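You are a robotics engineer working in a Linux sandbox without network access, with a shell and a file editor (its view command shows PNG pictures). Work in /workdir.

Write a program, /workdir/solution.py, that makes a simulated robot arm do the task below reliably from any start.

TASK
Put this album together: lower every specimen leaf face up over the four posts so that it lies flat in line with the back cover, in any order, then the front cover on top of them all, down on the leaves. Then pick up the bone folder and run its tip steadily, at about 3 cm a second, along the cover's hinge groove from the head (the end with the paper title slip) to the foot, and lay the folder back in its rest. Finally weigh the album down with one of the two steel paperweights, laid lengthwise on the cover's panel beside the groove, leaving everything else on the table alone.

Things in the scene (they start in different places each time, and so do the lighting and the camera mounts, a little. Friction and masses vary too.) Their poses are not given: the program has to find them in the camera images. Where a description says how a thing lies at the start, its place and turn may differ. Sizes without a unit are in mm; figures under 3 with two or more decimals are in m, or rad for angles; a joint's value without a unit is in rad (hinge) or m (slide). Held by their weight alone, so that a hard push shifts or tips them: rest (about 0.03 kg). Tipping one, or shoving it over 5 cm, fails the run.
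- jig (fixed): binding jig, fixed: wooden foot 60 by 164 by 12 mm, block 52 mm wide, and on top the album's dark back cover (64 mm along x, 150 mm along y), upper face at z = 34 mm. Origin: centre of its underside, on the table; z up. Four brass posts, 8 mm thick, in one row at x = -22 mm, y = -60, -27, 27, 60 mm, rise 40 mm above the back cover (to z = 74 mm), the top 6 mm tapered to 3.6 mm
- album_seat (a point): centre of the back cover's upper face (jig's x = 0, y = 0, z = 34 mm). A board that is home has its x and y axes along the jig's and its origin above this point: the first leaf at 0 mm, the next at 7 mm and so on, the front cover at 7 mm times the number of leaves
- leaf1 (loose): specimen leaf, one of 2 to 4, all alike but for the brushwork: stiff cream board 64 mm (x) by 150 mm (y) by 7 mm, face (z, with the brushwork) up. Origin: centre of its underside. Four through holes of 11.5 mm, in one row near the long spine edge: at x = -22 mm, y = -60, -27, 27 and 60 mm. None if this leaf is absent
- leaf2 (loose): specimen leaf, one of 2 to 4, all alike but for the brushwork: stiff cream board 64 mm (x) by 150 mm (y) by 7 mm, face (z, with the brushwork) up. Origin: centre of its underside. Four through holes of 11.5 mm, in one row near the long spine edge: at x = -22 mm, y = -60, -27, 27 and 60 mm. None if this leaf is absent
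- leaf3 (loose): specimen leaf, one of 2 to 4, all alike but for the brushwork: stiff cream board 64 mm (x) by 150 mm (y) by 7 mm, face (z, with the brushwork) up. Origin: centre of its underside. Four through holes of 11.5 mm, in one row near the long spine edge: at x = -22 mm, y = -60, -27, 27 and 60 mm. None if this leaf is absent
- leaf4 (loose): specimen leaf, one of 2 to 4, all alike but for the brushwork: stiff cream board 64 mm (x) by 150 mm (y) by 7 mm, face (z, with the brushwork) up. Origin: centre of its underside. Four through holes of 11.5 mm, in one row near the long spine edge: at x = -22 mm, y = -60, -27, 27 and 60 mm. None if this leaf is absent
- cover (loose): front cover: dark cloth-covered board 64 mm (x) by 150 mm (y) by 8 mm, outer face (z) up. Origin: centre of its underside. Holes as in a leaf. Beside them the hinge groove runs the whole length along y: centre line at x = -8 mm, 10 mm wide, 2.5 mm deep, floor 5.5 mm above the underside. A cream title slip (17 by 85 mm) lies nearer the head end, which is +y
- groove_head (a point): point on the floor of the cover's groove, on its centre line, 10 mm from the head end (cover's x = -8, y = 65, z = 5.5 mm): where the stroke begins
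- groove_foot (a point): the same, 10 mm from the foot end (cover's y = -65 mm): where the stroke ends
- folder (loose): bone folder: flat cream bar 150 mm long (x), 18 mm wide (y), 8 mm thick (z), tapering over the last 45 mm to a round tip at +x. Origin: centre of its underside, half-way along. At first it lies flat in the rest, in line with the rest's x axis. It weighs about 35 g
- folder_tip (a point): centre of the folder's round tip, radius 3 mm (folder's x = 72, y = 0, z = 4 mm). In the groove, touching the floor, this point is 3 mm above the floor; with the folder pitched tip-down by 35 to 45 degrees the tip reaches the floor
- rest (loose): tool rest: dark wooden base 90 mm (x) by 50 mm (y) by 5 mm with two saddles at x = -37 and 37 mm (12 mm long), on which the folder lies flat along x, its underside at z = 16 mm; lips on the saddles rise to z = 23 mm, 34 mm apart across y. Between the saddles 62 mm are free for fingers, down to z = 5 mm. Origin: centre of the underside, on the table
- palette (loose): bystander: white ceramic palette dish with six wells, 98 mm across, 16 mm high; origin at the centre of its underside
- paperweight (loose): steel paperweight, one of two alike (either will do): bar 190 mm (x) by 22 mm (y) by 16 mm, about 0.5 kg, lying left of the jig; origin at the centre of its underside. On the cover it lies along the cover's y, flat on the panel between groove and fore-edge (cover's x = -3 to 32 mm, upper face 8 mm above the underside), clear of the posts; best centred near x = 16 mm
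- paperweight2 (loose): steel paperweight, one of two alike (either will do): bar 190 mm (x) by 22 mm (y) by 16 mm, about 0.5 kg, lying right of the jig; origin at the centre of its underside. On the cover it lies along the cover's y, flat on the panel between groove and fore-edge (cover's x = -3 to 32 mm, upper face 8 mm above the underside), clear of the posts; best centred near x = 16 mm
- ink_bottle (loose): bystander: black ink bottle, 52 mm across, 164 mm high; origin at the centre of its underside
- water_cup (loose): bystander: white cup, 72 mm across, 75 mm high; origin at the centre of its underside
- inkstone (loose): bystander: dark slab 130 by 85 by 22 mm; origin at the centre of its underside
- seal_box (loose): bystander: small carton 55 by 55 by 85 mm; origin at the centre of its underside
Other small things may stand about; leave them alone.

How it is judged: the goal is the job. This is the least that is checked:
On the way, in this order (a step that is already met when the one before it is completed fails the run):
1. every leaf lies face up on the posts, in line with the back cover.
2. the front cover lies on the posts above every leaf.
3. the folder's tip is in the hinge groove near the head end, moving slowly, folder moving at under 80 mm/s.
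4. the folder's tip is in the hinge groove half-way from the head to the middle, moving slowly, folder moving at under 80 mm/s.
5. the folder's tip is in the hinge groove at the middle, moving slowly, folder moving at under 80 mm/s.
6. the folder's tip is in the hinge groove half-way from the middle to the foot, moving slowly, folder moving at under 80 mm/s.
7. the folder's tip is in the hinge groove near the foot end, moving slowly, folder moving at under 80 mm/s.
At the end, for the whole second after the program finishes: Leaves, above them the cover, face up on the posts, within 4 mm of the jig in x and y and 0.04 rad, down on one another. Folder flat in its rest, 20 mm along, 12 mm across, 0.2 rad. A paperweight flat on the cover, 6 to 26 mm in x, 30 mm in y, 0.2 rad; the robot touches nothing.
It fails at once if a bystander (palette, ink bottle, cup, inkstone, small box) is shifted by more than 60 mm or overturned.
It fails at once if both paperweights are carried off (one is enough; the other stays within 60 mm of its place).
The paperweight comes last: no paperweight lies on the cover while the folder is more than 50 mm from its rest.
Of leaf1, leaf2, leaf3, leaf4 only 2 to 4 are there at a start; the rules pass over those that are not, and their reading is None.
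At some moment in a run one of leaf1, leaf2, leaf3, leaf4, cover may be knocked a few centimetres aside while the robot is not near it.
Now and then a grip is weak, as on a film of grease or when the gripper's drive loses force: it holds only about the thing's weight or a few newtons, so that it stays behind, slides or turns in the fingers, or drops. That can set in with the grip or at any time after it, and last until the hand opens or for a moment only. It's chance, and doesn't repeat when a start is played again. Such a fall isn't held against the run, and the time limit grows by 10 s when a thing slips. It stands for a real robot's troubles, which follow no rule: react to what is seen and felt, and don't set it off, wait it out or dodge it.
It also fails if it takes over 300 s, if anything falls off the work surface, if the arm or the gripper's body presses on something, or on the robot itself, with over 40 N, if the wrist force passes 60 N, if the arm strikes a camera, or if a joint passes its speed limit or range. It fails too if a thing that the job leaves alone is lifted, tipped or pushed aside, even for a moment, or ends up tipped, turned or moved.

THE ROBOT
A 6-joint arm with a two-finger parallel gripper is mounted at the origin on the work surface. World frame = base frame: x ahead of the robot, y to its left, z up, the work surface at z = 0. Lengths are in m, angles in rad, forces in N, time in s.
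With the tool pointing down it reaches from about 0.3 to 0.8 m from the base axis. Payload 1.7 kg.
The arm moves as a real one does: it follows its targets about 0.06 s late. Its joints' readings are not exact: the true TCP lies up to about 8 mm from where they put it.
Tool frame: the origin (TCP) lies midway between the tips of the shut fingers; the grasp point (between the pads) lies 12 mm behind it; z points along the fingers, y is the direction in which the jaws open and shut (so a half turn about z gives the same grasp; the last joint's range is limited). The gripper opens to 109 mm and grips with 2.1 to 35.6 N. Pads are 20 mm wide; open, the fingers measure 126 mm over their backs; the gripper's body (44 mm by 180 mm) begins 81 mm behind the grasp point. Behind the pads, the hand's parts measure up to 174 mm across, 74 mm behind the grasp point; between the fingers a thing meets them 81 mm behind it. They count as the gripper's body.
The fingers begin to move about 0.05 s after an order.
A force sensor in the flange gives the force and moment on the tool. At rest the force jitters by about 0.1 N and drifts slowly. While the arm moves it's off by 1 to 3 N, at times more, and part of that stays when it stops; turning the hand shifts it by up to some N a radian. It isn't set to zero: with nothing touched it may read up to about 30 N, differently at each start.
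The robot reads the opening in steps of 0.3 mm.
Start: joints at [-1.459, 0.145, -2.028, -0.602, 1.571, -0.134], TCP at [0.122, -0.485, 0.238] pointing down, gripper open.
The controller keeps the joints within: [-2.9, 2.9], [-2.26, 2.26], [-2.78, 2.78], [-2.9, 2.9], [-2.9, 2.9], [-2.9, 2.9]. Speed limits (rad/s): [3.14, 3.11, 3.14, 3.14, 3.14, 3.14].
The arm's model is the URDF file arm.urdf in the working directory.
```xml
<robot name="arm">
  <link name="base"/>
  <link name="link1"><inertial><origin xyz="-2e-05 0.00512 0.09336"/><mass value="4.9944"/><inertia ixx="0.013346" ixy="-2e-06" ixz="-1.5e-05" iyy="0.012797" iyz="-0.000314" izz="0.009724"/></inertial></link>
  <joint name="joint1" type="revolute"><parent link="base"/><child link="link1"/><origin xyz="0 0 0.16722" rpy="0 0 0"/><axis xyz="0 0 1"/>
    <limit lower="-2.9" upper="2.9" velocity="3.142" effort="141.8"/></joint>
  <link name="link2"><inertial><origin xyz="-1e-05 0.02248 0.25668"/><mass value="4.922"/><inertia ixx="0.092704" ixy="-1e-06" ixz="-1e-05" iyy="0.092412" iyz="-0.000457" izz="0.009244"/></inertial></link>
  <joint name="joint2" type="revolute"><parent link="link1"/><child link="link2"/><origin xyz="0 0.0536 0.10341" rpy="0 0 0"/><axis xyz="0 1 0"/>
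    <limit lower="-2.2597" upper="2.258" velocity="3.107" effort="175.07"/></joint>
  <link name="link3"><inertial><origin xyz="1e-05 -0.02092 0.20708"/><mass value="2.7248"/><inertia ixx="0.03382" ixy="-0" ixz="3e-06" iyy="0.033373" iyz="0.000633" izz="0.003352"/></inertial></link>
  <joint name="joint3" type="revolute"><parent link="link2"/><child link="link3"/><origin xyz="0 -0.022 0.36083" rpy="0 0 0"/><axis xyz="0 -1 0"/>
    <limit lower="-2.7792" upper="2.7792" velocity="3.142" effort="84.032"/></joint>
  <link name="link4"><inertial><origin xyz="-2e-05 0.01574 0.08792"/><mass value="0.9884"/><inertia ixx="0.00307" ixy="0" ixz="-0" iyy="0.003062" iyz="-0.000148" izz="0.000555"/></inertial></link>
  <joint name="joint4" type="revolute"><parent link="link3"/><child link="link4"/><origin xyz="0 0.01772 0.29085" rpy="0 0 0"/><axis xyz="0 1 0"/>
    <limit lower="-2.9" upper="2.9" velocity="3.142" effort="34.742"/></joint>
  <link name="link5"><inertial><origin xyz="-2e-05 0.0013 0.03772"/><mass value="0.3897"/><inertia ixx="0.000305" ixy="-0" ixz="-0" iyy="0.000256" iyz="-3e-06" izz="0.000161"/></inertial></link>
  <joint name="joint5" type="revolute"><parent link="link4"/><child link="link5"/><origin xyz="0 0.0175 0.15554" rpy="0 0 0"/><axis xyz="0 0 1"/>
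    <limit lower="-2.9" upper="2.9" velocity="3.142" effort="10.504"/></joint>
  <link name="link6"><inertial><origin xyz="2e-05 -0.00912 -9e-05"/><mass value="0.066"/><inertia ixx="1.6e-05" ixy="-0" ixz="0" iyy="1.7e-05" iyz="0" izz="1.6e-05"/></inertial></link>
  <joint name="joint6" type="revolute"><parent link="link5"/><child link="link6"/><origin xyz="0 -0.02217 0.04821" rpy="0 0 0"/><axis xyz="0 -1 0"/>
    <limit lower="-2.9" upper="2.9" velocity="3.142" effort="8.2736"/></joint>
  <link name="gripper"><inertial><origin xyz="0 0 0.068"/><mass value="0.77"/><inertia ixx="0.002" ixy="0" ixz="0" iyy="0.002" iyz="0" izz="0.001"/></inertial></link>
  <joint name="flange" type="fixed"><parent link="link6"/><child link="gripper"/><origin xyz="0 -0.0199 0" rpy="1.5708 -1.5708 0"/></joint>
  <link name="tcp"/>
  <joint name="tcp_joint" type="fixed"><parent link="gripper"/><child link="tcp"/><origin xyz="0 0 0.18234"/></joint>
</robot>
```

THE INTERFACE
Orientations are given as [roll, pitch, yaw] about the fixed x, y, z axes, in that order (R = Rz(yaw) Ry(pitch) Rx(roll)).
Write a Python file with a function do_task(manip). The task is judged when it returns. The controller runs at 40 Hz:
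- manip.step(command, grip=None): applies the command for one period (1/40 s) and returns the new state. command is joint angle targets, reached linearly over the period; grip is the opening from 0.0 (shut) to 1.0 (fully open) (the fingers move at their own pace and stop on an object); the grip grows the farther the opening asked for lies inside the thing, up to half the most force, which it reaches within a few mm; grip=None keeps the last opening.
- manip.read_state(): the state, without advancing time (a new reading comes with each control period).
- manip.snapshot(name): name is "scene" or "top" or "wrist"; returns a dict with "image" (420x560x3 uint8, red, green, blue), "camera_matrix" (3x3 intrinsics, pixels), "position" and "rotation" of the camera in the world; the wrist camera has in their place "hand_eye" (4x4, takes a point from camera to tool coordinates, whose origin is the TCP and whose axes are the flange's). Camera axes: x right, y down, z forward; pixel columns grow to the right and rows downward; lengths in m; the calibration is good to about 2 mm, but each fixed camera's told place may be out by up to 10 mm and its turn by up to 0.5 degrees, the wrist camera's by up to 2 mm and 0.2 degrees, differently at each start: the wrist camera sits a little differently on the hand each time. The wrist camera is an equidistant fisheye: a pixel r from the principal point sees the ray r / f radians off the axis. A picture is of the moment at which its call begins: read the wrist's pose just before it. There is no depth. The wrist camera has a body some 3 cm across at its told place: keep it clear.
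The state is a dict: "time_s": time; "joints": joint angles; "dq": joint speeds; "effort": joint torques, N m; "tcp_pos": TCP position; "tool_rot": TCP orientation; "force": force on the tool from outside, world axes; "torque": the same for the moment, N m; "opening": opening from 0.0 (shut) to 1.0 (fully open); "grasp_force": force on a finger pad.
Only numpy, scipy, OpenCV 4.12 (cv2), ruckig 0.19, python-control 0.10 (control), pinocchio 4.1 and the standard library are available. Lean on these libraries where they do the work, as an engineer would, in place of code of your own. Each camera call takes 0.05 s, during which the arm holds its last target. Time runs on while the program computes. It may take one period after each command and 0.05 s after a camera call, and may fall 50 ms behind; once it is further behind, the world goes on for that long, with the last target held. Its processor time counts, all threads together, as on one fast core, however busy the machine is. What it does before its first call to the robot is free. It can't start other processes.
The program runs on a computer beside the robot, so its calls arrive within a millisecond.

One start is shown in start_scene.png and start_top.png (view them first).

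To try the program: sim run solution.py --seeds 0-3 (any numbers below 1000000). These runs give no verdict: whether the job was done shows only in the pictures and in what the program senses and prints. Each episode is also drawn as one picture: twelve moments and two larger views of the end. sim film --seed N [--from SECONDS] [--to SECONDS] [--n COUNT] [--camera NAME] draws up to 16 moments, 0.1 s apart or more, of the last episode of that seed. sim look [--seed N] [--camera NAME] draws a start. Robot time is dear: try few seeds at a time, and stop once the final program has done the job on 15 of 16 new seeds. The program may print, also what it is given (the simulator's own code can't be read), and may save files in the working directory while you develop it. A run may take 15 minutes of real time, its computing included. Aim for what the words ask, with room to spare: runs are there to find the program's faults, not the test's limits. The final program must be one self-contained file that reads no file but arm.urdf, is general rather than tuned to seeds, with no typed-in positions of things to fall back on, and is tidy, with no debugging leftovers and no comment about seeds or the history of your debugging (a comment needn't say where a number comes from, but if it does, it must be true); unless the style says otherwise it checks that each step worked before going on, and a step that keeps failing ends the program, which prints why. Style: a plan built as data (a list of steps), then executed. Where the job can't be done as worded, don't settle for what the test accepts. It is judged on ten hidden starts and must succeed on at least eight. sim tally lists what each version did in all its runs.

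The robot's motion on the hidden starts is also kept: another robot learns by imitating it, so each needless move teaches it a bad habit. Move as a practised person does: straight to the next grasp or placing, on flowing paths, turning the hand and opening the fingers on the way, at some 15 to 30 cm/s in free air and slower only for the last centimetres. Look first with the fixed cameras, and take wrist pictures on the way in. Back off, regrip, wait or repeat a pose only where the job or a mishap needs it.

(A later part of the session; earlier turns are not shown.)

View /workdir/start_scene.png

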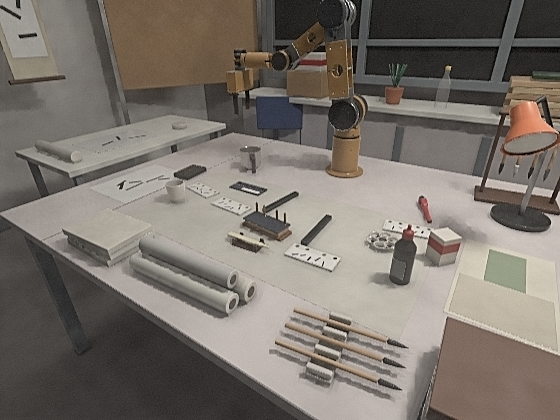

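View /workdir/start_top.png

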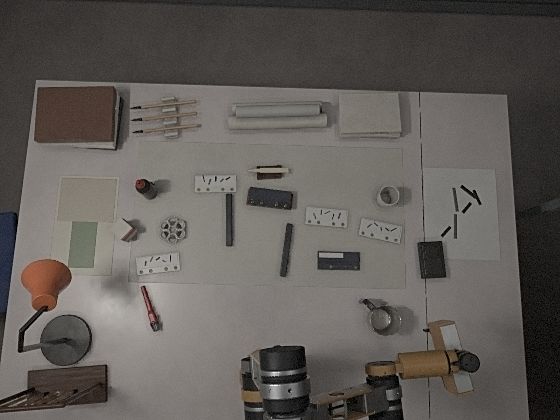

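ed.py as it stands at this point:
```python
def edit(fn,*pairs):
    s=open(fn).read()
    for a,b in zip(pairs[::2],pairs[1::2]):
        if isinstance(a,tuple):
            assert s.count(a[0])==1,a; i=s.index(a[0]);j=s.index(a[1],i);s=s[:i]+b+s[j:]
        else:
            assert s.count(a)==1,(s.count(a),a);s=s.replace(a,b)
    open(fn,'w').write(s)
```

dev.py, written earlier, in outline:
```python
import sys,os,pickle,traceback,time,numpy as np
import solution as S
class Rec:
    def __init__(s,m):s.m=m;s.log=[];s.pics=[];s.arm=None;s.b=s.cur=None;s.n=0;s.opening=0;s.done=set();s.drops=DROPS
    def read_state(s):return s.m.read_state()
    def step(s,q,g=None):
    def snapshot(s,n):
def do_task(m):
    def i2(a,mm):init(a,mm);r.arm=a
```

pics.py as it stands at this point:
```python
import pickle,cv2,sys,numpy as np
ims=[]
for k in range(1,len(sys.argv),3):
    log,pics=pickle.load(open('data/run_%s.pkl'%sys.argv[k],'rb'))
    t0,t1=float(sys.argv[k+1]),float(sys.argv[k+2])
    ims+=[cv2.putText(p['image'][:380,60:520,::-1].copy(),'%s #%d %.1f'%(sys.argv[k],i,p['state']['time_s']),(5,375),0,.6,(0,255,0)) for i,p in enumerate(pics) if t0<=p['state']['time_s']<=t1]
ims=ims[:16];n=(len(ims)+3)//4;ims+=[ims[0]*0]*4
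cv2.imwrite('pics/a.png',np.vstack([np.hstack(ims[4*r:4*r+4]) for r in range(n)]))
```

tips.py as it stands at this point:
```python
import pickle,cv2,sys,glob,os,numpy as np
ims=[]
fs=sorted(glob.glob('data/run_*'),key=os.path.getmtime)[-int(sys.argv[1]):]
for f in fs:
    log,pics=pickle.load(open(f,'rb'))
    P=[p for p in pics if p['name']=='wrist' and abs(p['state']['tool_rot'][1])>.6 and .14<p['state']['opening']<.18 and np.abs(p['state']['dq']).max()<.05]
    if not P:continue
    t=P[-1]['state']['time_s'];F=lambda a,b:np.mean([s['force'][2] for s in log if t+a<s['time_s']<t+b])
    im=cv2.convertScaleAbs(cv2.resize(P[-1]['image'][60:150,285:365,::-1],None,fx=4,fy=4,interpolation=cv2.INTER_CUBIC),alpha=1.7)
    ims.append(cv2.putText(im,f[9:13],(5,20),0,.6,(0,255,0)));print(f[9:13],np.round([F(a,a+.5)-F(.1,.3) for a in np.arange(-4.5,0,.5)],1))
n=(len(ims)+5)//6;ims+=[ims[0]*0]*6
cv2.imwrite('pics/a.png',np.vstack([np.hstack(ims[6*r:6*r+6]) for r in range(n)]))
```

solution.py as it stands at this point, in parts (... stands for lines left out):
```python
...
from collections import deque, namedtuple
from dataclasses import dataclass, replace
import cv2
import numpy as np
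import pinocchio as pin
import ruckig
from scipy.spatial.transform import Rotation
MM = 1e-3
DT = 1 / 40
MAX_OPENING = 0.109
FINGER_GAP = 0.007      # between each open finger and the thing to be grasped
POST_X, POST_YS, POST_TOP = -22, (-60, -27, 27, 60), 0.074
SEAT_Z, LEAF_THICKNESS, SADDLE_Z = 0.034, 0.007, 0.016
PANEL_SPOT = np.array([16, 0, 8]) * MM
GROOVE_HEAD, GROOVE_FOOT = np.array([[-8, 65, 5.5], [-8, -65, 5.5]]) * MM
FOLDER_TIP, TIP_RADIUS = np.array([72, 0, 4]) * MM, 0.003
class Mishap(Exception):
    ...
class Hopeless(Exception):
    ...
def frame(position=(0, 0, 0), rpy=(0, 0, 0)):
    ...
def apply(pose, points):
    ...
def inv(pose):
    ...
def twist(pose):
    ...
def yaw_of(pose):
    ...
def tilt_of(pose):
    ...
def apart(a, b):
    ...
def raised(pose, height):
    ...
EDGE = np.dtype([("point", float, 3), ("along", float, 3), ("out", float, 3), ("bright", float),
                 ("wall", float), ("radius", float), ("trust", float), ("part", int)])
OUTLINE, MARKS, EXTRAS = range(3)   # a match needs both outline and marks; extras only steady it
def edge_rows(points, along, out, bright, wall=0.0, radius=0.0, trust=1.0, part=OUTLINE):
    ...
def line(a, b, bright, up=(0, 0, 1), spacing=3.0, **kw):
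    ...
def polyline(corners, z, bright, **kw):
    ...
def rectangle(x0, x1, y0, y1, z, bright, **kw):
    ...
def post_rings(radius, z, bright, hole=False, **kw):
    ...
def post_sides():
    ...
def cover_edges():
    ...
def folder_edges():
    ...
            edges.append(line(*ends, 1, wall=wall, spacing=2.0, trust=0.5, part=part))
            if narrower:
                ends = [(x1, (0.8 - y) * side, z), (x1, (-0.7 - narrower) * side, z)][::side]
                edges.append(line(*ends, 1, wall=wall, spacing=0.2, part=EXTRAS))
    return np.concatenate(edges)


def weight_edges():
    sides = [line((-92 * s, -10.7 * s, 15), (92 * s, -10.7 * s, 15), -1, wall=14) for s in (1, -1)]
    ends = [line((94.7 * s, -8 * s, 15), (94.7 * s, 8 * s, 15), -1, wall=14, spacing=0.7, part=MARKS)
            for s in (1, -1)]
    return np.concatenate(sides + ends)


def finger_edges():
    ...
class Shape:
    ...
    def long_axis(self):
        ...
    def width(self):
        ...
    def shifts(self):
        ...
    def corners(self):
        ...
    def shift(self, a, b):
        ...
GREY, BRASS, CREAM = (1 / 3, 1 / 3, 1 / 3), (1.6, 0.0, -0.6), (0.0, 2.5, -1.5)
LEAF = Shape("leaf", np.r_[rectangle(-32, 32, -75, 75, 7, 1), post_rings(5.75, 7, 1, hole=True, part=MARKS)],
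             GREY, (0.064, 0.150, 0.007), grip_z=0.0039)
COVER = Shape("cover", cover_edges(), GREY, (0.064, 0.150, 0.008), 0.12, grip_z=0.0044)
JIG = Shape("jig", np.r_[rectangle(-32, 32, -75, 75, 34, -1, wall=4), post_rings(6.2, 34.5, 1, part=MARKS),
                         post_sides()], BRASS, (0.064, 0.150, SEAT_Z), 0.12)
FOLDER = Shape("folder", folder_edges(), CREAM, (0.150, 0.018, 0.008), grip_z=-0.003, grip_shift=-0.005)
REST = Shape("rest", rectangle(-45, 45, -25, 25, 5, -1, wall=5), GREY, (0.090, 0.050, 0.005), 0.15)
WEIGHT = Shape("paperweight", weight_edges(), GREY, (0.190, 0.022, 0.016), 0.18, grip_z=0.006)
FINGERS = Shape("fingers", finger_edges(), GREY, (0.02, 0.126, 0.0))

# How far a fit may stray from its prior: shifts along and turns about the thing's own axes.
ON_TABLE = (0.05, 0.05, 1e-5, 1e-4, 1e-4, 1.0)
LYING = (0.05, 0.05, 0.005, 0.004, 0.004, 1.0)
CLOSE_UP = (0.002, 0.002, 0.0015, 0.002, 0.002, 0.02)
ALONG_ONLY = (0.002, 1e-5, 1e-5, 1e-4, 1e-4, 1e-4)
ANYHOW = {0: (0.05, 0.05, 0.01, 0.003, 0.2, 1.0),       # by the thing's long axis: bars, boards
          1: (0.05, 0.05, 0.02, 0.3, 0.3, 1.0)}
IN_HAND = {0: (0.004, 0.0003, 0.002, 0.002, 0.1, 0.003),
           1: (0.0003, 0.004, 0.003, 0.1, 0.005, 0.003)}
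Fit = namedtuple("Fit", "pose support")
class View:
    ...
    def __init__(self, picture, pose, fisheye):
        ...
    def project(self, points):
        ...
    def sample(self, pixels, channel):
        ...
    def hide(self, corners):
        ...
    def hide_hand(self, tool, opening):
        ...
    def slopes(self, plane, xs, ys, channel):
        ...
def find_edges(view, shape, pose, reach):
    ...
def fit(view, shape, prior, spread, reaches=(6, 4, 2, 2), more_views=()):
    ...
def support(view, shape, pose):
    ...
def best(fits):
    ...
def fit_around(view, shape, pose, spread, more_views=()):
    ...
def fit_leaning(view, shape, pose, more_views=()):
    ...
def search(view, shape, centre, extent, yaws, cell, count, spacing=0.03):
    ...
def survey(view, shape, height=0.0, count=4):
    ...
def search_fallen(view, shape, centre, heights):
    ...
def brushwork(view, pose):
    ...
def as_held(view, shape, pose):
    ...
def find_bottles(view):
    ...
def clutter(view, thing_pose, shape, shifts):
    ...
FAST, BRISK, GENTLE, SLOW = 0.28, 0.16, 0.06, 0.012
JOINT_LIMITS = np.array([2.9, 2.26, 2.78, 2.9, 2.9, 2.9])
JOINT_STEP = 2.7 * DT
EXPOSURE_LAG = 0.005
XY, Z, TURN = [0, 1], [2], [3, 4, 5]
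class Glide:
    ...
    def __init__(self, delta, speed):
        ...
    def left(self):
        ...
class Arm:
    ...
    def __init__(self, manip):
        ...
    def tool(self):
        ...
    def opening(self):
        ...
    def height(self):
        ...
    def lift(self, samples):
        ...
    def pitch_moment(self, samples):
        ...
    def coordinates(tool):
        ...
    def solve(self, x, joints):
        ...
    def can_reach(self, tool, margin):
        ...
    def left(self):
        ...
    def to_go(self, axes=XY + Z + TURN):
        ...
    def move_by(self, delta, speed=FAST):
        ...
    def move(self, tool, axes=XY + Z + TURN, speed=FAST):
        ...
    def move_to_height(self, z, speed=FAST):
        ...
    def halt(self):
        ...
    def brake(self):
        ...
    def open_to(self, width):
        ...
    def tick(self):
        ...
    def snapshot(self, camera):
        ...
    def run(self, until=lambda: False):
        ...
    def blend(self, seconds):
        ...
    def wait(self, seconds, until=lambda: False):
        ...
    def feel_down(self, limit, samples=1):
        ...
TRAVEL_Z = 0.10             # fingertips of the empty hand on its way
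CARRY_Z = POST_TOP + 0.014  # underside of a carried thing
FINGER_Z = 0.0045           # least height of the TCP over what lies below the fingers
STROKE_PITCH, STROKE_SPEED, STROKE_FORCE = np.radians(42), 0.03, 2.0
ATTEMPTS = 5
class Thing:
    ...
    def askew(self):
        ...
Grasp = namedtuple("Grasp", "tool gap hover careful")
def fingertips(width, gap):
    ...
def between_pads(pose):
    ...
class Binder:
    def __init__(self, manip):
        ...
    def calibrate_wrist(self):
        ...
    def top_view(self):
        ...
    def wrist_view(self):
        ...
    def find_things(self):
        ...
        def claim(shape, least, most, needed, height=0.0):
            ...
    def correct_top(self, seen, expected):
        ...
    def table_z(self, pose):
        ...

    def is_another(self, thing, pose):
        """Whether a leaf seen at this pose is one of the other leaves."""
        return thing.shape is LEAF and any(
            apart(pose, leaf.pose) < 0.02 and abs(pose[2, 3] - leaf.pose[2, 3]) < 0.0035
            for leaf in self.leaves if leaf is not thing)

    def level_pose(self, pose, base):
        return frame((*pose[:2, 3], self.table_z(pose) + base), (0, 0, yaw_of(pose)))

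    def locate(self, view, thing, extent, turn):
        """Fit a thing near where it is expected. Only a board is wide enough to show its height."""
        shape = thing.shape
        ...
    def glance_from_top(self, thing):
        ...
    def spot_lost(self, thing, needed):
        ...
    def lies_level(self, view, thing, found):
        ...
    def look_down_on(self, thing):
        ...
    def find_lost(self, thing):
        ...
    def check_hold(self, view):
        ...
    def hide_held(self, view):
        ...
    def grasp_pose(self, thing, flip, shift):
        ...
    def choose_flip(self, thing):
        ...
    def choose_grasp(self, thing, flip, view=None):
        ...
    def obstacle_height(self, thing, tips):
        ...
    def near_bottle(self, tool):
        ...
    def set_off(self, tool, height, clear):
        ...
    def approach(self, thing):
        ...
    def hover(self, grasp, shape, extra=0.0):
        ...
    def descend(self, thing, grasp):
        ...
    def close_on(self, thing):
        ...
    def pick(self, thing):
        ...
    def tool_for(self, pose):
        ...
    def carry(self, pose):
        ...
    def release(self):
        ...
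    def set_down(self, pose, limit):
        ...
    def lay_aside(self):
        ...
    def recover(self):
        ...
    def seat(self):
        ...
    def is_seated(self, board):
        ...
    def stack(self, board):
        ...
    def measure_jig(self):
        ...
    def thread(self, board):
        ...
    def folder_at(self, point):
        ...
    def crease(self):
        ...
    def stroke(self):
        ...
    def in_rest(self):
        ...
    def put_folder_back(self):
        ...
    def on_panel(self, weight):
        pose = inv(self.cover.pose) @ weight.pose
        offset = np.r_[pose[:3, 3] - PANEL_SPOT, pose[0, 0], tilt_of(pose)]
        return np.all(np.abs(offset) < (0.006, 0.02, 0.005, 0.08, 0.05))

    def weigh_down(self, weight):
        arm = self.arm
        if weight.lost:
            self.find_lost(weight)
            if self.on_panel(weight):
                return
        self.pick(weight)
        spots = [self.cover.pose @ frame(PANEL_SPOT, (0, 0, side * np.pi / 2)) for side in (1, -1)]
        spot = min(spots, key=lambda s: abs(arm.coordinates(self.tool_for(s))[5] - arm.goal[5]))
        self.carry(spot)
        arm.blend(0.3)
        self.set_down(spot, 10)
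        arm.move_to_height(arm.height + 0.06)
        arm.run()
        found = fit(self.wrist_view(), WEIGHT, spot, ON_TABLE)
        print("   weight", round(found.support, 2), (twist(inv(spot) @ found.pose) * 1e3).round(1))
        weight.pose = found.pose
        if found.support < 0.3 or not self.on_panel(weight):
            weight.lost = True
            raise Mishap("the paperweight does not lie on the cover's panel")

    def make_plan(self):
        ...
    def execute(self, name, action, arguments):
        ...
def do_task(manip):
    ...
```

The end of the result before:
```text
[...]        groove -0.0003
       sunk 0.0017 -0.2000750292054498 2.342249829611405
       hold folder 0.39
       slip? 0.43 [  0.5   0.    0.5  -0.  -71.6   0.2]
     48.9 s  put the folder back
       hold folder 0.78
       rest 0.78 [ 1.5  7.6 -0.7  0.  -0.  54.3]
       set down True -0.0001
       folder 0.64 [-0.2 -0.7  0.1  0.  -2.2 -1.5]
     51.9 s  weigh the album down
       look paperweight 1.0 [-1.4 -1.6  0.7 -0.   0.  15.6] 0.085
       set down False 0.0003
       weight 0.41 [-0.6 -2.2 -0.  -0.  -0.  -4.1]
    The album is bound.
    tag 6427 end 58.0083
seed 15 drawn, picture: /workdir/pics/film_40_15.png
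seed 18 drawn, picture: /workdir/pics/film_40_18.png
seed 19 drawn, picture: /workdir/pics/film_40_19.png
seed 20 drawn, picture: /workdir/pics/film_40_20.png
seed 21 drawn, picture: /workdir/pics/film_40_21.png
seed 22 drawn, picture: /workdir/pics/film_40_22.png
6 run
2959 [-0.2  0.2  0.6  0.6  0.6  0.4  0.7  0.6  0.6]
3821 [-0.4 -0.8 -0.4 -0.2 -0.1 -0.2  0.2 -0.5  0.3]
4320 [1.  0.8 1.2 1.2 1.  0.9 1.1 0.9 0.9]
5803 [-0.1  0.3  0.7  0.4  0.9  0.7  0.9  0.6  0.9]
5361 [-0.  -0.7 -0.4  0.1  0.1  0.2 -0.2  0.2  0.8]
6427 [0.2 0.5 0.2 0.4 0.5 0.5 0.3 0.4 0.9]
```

```bash
cd /workdir; cat > t12.py <<'E'
import solution as S,dbg,numpy as np,glob,pickle
from solution import *
np.set_printoptions(precision=1,suppress=True,linewidth=200)
for tag in ('5803','6427','4320'):
    log,pics=pickle.load(open('data/run_%s.pkl'%tag,'rb'))
    for i in range(20,len(log)):
        if log[i]['grasp_force']<1<log[i-1]['grasp_force'] and log[i]['g']==log[i-8]['g']:
            L=log[i-12:i+3];print(tag,log[i]['time_s']);print('  F',np.array([s['grasp_force'] for s in L]));print('  z',np.array([s['tcp_pos'][2]*1e3 for s in L]));print('  o',np.array([s['opening']*109 for s in L]))
e=WEIGHT.edges.copy();e['part'][e['part']==OUTLINE]=EXTRAS
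for f in sorted(glob.glob('data/run_*')):
    log,pics,view=dbg.load(S,f[9:13])
    if abs(pics[-1]['state']['opening']-.33)>.02 or pics[-1]['state']['tcp_pos'][2]<.1:continue
    v=view(len(pics)-1);T=v.tool@frame((0,0,.066),(np.pi,0,0))
    print(f,*['%.2f %s'%(r.support,twist(inv(T)@r.pose)[[0,1,2,5]]*1e3) for r in (fit(v,WEIGHT,T,ON_TABLE),fit_around(v,replace(WEIGHT,contrast=.08),T,CLOSE_UP),fit_around(v,replace(WEIGHT,edges=e,contrast=.1),T,CLOSE_UP))])
E
python3 t12.py
```

```text
5803 31.925
  F [ 0.  17.8 17.8 17.8 17.8 17.8 17.8 14.2 12.4 11.8 11.6 11.5  0.   0.   0. ]
  z [-2.  -2.  -2.  -1.9 -1.9 -1.9 -1.9 -1.9 -1.8 -1.2  0.   1.6  3.8  6.5 10. ]
  o [64.6 64.  64.  64.  64.  64.  64.  64.  64.  64.  63.6 63.3 59.7 57.4 56. ]
6427 20.7167
  F [ 0.   0.4 17.8 17.8 17.8 17.8 17.8 13.3  5.6  2.9  2.3  2.1  0.3  0.   0. ]
  z [-1.7 -1.7 -1.7 -1.7 -1.7 -1.7 -1.7 -1.7 -1.6 -1.4 -0.7  0.6  2.2  4.3  6.9]
  o [68.2 64.6 63.6 63.6 63.6 63.6 63.6 63.6 64.  64.  64.  64.  61.  58.  56.4]
4320 30.1583
  F [ 0.   0.  17.8 17.8 17.8 17.8 17.8 17.8  7.5  3.2  1.5  1.1  1.   1.   0.9]
  z [ 5.8  5.8  5.8  5.8  5.8  5.8  5.8  5.8  5.8  5.8  6.3  7.4  8.9 10.9 13.5]
  o [22.4 18.8 17.8 17.8 17.8 17.8 17.8 17.8 17.8 18.1 18.1 18.1 18.1 18.1 18.1]
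data/run_0474.pkl 0.88 [ 0.1 -1.  -0.  -4.9] 1.00 [-1.1 -1.  -2.1  4. ] 1.00 [ 0.1 -1.1 -0.8 -3.1]
data/run_1694.pkl 0.69 [ 0.5 -0.1 -0.  -5.3] 0.78 [  0.7  -0.1  -1.7 -11.6] 1.00 [ 0.7 -0.2 -1.7 -4.7]
data/run_2415.pkl 0.66 [ -0.   -2.4  -0.  -30.6] 0.72 [  0.2  -2.9  -1.9 -13.7] 1.00 [  0.2  -0.6  -2.2 -54.1]
data/run_2959.pkl 0.72 [-0.5 -1.3 -0.  -5.9] 0.91 [-0.4 -1.3 -1.3 -4.2] 1.00 [-0.4 -1.3 -1.3 -3.8]
data/run_2986.pkl 0.66 [ 0.1 -0.2 -0.  -2.5] 0.88 [ 0.3  0.2 -1.3  6.6] 1.00 [ 0.2 -0.4 -1.3 -1.3]
data/run_3821.pkl 0.75 [ 0.4  0.4 -0.  12.9] 0.93 [ 0.3  0.5  0.9 12.9] 1.00 [ 0.3  0.5  0.9 12.8]
data/run_3860.pkl 0.61 [ 0.2  0.1  0.  -3.2] 0.76 [ 0.2  0.1  0.5 -3.3] 1.00 [ 0.2  0.1  0.5 -3.5]
data/run_4320.pkl 0.50 [ 1.4  0.5 -0.   1.3] 0.82 [ 1.4  0.2 -1.2 -2.4] 1.00 [ 1.5  0.3 -1.2  1.7]
data/run_5297.pkl 1.00 [ 1.2 -1.  -0.  -3.7] 1.00 [ 1.3 -1.3 -1.7 -3.2] 1.00 [ 1.3 -1.3 -1.7 -3.2]
data/run_5319.pkl 0.70 [-0.4 -1.8 -0.   6.5] 0.85 [-0.3 -1.4 -1.3  8.1] 1.00 [-0.3 -1.5 -1.3  9.9]
data/run_5361.pkl 0.65 [ 0.3  0.2 -0.  -1.6] 0.86 [ 0.5 -0.1 -1.9 -0.7] 1.00 [ 0.5 -0.1 -1.9 -0.9]
data/run_5803.pkl 0.50 [ 0.   0.3 -0.  -5.2] 0.89 [ 0.2 -4.3 -2.6 -5.6] 1.00 [ 0.2 -0.3 -2.7 -4.4]
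data/run_6176.pkl 0.48 [-0.3 -2.3 -0.  -7.7] 0.85 [ 0.  -3.1 -2.7  0.1] 1.00 [ 0.  -0.4 -2.6 -8.6]
data/run_6427.pkl 0.43 [-0.2 -2.4 -0.  -4.9] 0.63 [ 0.  -2.7 -2.4 -3.6] 1.00 [ 0.  -2.4 -2.4 -4.2]
data/run_6772.pkl 0.50 [ 0.8  0.2 -0.  -7.6] 0.92 [-1.6  0.2 -5.9 -6.9] 1.00 [-1.6  0.1 -5.8 -6.6]
data/run_6827.pkl 0.47 [ 0.2 -1.3 -0.  -6.3] 0.61 [  0.2  -0.8   0.6 -14.2] 0.61 [  0.2  -0.8   0.7 -14.2]
data/run_7165.pkl 0.50 [-0.2 -2.1  0.  -1.3] 1.00 [ 0.1 -2.3 -3.8  0.1] 1.00 [ 0.1 -2.3 -3.8  0.1]
data/run_7413.pkl 0.50 [ 0.8  0.2 -0.  -1.5] 0.50 [ 0.8  0.3 -0.1  0.1] 0.50 [ 0.8  0.2 -0.1  0.2]
data/run_7715.pkl 0.50 [ 0.1  0.3 -0.  -3.5] 0.93 [ 0.4  1.3 -2.7 -4.9] 1.00 [ 0.4  0.3 -2.8 -2.9]
data/run_7942.pkl 0.74 [ 0.3 -0.7 -0.   3.3] 1.00 [ 0.3 -0.7 -0.5  3.8] 1.00 [ 0.3 -0.7 -0.5  3.7]
```

```bash
cd /workdir; python3 - <<'E'
from ed import edit
edit('solution.py',
'def weight_edges():','def weight_edges(sides=OUTLINE):',
'''    sides = [line((-92 * s, -10.7 * s, 15), (92 * s, -10.7 * s, 15), -1, wall=14) for s in (1, -1)]
''','''    flanks = [line((-92 * s, -10.7 * s, 15), (92 * s, -10.7 * s, 15), -1, wall=14, part=sides) for s in (1, -1)]
''','np.concatenate(sides + ends)','np.concatenate(flanks + ends)',
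'FINGERS = Shape','WEIGHT_ON_COVER = replace(WEIGHT, edges=weight_edges(EXTRAS), contrast=0.1)   # only its ends stand out\nFINGERS = Shape',
'fit(self.wrist_view(), WEIGHT, spot, ON_TABLE)','fit_around(self.wrist_view(), WEIGHT_ON_COVER, spot, CLOSE_UP)',
'found.support < 0.3 or not self.on_panel','found.support < 0.4 or not self.on_panel',
'(0.006, 0.02, 0.005, 0.08, 0.05)','(0.006, 0.02, 0.007, 0.1, 0.05)',
('        return thing.shape is LEAF and any(','    def level_pose'),'''        others = [leaf.pose if leaf in self.stacked else self.level_pose(leaf.pose, 0.0)
                  for leaf in self.leaves if leaf is not thing and thing.shape is LEAF]
        return any(apart(pose, other) < 0.02 and abs(pose[2, 3] - other[2, 3]) < 0.004 for other in others)

''')
E
cat > drop2.py <<'E'
import sys,random;sys.path.insert(0,'/workdir')
import dev,solution as S
from dev import do_task
T={}
class D(dict):
    def __contains__(s,k):return True
    def __getitem__(s,k):
        def f(r,a):
            h=r.b.held;key=id(h)
            if key not in T:T[key]=random.uniform(.2,{S.FOLDER:9.5,S.WEIGHT:2.2}.get(h.shape,2.8)) if random.random()<.7 else 99
            if a.state['time_s']-r.t0>T[key]:T[key]=99;return True
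        return f
dev.DROPS=D()
E
sim run drop2.py --seeds 30-35 > out2.txt;  grep -vE "look2|hold |inhand|seat F|placed (1|0.9)|grasp 0.0|slip\?|   level|sunk|groove -" out2.txt | sed 's/array//g'| cut -c1-200
```

```text
seed 30: ran (10.17 s, 1.29 s of it while the program computed)
  peaks (forces smoothed over 0.04 s; joint_speed as a share of its limit): {'wrist_N': 1.81, 'joint_speed': 0.41}
  printed:
      0.1 s  stack leaf 1
       look leaf 0.97 [ 4.9  8.  -6.   0.2  0.8  2.5] 0.084
       jig 0.77 [ 0.4 -1.6  0.7 -0.2 -0.2  1.3]
       >>> injected drop leaf [0.545 0.115 0.087]
             it slipped from the fingers
      7.2 s  stack leaf 1
       spot [(1.0, ([0.583, 0.117, 0.   , 0.014, 0.173, 3.249])), (0.99, ([0.583, 0.117, 0.   , 0.013, 0.166, 3.249]))]
       askew 0.99 [0.583 0.117 0.    0.01  0.173 3.248]
    Stopped: a leaf has fallen face down, and the hand cannot turn it over.
    tag 7921 end 8.8167
seed 31: ran (57.33 s, 2.66 s of it while the program computed)
  peaks (forces smoothed over 0.04 s; joint_speed as a share of its limit): {'wrist_N': 12.33, 'joint_speed': 0.41}
  printed:
      0.1 s  stack leaf 1
       look leaf 1.0 [-17.4  -7.7  -4.4  -2.6   0.7   4.5] 0.081
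       jig 0.64 [ 2.5  4.6 -2.2 -0.4 -0.2 13.9]
       >>> injected drop leaf [ 0.602 -0.107  0.084]
             it slipped from the fingers
      8.3 s  stack leaf 1
       spot []
       spot [(0.8, ([ 0.6  , -0.105,  0.028,  0.001,  0.005, -0.02 ])), (0.82, ([ 0.6  , -0.105,  0.028,  0.002,  0.006, -0.02 ])), (0.81, ([ 0.6  , -0.105,  0.028,  0.002,  0.006, -0.02 ]))]
       askew 0.79 [ 0.601 -0.106  0.028  0.002  0.    -0.019]
     11.4 s  stack leaf 2
       look leaf 1.0 [-0.1 -1.8 -0.5 -1.   0.4  3. ] 0.082
       >>> injected drop leaf [0.544 0.214 0.086]
             it slipped from the fingers
     16.6 s  stack leaf 2
       spot [(1.0, ([ 0.552,  0.162, -0.006, -0.004,  0.011,  0.079]))]
       look leaf 1.0 [-0.1 -0.6  1.3 -0.4  0.4 -0.3] 0.084
     22.4 s  stack the cover
       look cover 1.0 [ 4.3  4.9 -1.1  0.3 -0.3  1.8] 0.085
     27.9 s  crease the hinge
       look folder 0.97 [ 1.6  0.3 -2.2  0.  -0.   6.1] 0.081
       cover 1.0 [ 0.  -1.6  0.4  0.5 -0.1  3.2]
     37.5 s  put the folder back
       >>> injected drop folder [ 0.638 -0.058  0.12 ]
             it slipped from the fingers
     39.0 s  put the folder back
       spot [(0.99, ([ 0.654, -0.006,  0.009, -0.013, -0.186,  1.623])), (0.99, ([ 0.653,  0.004,  0.013, -0.026, -0.411,  1.624]))]
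       askew 0.82 [ 0.654 -0.005  0.01  -0.013 -0.192  1.627]
       look folder 0.8 [-0.2 -0.1 -0.2 -0.   0.7 -1.5] 0.083
       rest 0.9 [ -3.6   2.4  -2.2  -0.   -0.  -58. ]
       set down True 0.0023
       folder 0.89 [-0.2 -0.5 -0.1 -0.  -0.1 -1.9]
     46.3 s  weigh the album down
       look paperweight 1.0 [ 1.8  3.8 -1.  -0.   0.  11.5] 0.085
       >>> injected drop paperweight [ 0.427 -0.145  0.091]
             it slipped from the fingers
     50.4 s  weigh the album down
       spot [(1.0, ([ 0.489, -0.194, -0.014, -0.001, -0.03 ,  0.791])), (1.0, ([ 0.489, -0.194, -0.011, -0.   , -0.008,  0.787]))]
       look paperweight 1.0 [ 1.9  0.7  0.  -0.   0.  -3.9] 0.082
       set down False -0.0006
       weight 1.0 [ 0.   0.4 -2.  -0.  -0.3 -1.9]
    The album is bound.
    tag 3678 end 55.9833
seed 32: ran (9.86 s, 1.28 s of it while the program computed)
  peaks (forces smoothed over 0.04 s; joint_speed as a share of its limit): {'wrist_N': 1.82, 'joint_speed': 0.38}
  printed:
      0.1 s  stack leaf 1
       look leaf 0.95 [ -5.  -12.4  -7.5   0.4   0.    4.3] 0.082
       >>> injected drop leaf [0.594 0.085 0.087]
             it slipped from the fingers
      7.0 s  stack leaf 1
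       spot [(0.92, ([0.636, 0.129, 0.008, 0.002, 0.442, 2.945]))]
       askew 0.89 [ 0.636  0.129  0.008 -0.002  0.449  2.945]
    Stopped: a leaf has fallen face down, and the hand cannot turn it over.
    tag 7265 end 8.5083
seed 33: ran (36.5 s, 7.52 s of it while the program computed)
  peaks (forces smoothed over 0.04 s; joint_speed as a share of its limit): {'wrist_N': 1.83, 'joint_speed': 0.4}
  printed:
      0.1 s  stack leaf 1
       look leaf 0.99 [ 0.5  6.1 -7.   0.5  1.2 10.3] 0.082
       >>> injected drop leaf [ 0.484 -0.138  0.085]
             it slipped from the fingers
      6.2 s  stack leaf 1
       spot []
       spot []
       spot [(0.56, ([ 0.495, -0.109,  0.015,  0.003,  0.72 , -0.146]))]
       askew 0.45 [ 0.494 -0.109  0.013 -0.008  0.606 -0.151]
             the leaf cannot be found
     13.8 s  stack leaf 1
       spot []
       spot [(0.56, ([ 0.495, -0.109,  0.015,  0.002,  0.719, -0.146]))]
       askew 0.42 [ 0.494 -0.109  0.014 -0.007  0.612 -0.15 ]
       spot []
             the leaf cannot be found
     20.9 s  stack leaf 1
       spot []
       spot []
       spot []
             the leaf cannot be found
     27.4 s  stack leaf 1
       spot []
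       spot []
       spot [(0.57, ([ 0.495, -0.109,  0.016,  0.002,  0.721, -0.147]))]
       askew 0.38 [ 0.494 -0.109  0.014 -0.009  0.608 -0.153]
             the leaf cannot be found
    Stopped: the step 'stack leaf 1' failed 5 times.
    tag 6092 end 35.0917
seed 34: ran (42.01 s, 4.01 s of it while the program computed)
  peaks (forces smoothed over 0.04 s; joint_speed as a share of its limit): {'wrist_N': 17.0, 'joint_speed': 0.36}
  printed:
      0.1 s  stack leaf 1
       look leaf 0.99 [-1.5 12.2 -5.6  0.5  1.  -2.6] 0.08
       jig 0.77 [ 0.1 -1.5 -0.1 -0.2 -0.2  5.1]
       >>> injected drop leaf [0.439 0.016 0.085]
             it slipped from the fingers
      7.5 s  stack leaf 1
       spot []
       spot [(0.72, ([ 0.431,  0.013,  0.028, -0.008,  0.005,  0.109])), (0.72, ([ 0.431,  0.013,  0.028, -0.008,  0.006,  0.109])), (0.76, ([ 0.431,  0.013,  0.028, -0.007,  0.009,  0.109]))]
       askew 0.75 [ 0.431  0.013  0.029 -0.002  0.021  0.109]
     10.5 s  stack leaf 2
       look leaf 1.0 [-1.2 -4.3  1.8 -1.4  1.   0.3] 0.083
       >>> injected drop leaf [0.36  0.296 0.049]
             it slipped from the fingers
     14.3 s  stack leaf 2
       spot [(1.0, ([ 0.365,  0.285, -0.004,  0.002,  0.034,  0.353]))]
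       look leaf 1.0 [ 0.2 -0.8  0.9 -1.2  1.1 -0.7] 0.085
       seat True [-0.3  0.1  1.2  0.5  1.1 -0.1]
     19.9 s  stack leaf 3
       look leaf 0.94 [-1.2 -3.5 -0.1 -1.3  1.1  1.2] 0.081
       >>> injected drop leaf [0.534 0.146 0.087]
             it slipped from the fingers
     24.9 s  stack leaf 3
       spot [(1.0, ([ 0.491,  0.1  , -0.005,  0.007,  0.018,  0.243]))]
       grasp 1.0 [-0.    -0.     0.004] (0.007, np.float64(0.056844721580393054), np.True_)
       look leaf 1.0 [ 0.1 -0.1  1.3 -0.   0.7  0. ] 0.083
       grasp 1.31 [0.    0.032 0.004] (0.007, np.float64(0.022817357092039116), np.True_)
       touched 0.011905929700270736
             a finger met something beside the leaf
     28.9 s  stack leaf 3
       spot [(0.98, ([ 0.491,  0.1  , -0.005,  0.021,  0.05 ,  0.242]))]
       askew 0.98 [ 0.491  0.1   -0.005  0.01   0.034  0.241]
       grasp 1.0 [0.    0.    0.004] (0.007, np.float64(0.056846747486275384), np.True_)
       look leaf 1.0 [ 0.2  0.2  1.4 -0.3  0.8  0.5] 0.083
       grasp 1.32 [ 0.    -0.     0.004] (0.007, np.float64(0.055409476212392256), np.True_)
       touched 0.04477728528074459
             a finger met something beside the leaf
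     33.7 s  stack leaf 3
       spot [(0.99, ([ 0.491,  0.1  , -0.005,  0.006,  0.035,  0.243]))]
       grasp 1.0 [-0.     0.     0.004] (0.007, np.float64(0.05684588334360699), np.True_)
       look leaf 1.0 [-0.1  0.5  0.2  0.2  0.9  0. ] 0.077
       grasp 1.31 [ 0.    -0.024  0.004] (0.007, np.float64(0.05663417142953439), np.True_)
       touched 0.046037770792093154
             a finger met something beside the leaf
     37.1 s  stack leaf 3
       spot [(0.99, ([ 0.491,  0.1  , -0.005,  0.005,  0.031,  0.243]))]
       grasp 1.0 [0.    0.    0.004] (0.007, np.float64(0.056845625261876226), np.True_)
       look leaf 1.0 [-0.   0.1  0.3 -0.2  0.6  0.1] 0.077
       grasp 1.31 [0.    0.032 0.004] (0.007, np.float64(0.023859111856793278), np.True_)
       touched 0.013148438572870996
             a finger met something beside the leaf
    Stopped: the step 'stack leaf 3' failed 5 times.
    tag 9527 end 40.7083
seed 35: ran (18.94 s, 2.04 s of it while the program computed)
  peaks (forces smoothed over 0.04 s; joint_speed as a share of its limit): {'wrist_N': 19.33, 'joint_speed': 0.52}
  printed:
      0.1 s  stack leaf 1
       look leaf 0.99 [-4.6  2.9 -5.6  0.3  0.2 -5.5] 0.082
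             it slipped from the fingers
      4.9 s  stack leaf 1
       spot [(0.95, ([ 0.544, -0.298, -0.006,  0.001,  0.012, -0.066]))]
       look leaf 0.98 [-0.3 -0.1 -0.6  0.4  0.5 -0.2] 0.04
       >>> injected drop leaf [ 0.56  -0.074  0.085]
             it slipped from the fingers
      9.1 s  stack leaf 1
       spot [(0.91, ([ 0.608, -0.015,  0.005,  0.003,  0.351, -2.994])), (0.91, ([ 0.608, -0.015,  0.005,  0.003,  0.351, -2.994]))]
       askew 0.68 [ 0.607 -0.015  0.005  0.     0.346 -3.   ]
       grasp 1.0 [-0.001 -0.     0.   ] (0.007, np.float64(0.042173435797460454), True)
       look leaf 0.58 [ -0.2   0.2  -1.2   7.3 -29.7   6.3] 0.081
       grasp 1.17 [-0.001 -0.024  0.002] (0.007, np.float64(0.04217955808496248), True)
       touched 0.03125473253964295
             a finger met something beside the leaf
     15.5 s  stack leaf 1
       spot [(0.94, ([ 0.608, -0.015,  0.002, -0.   ,  0.242, -2.997])), (0.94, ([ 0.608, -0.015,  0.002, -0.   ,  0.241, -2.997]))]
       askew 0.84 [ 0.608 -0.014  0.    -0.014  0.229 -3.003]
    Stopped: a leaf has fallen face down, and the hand cannot turn it over.
    tag 6653 end 17.525
seed 30 drawn, picture: /workdir/pics/film_46_30.png
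seed 31 drawn, picture: /workdir/pics/film_46_31.png
seed 32 drawn, picture: /workdir/pics/film_46_32.png
seed 33 drawn, picture: /workdir/pics/film_46_33.png
seed 34 drawn, picture: /workdir/pics/film_46_34.png
seed 35 drawn, picture: /workdir/pics/film_46_35.png
6 run
```

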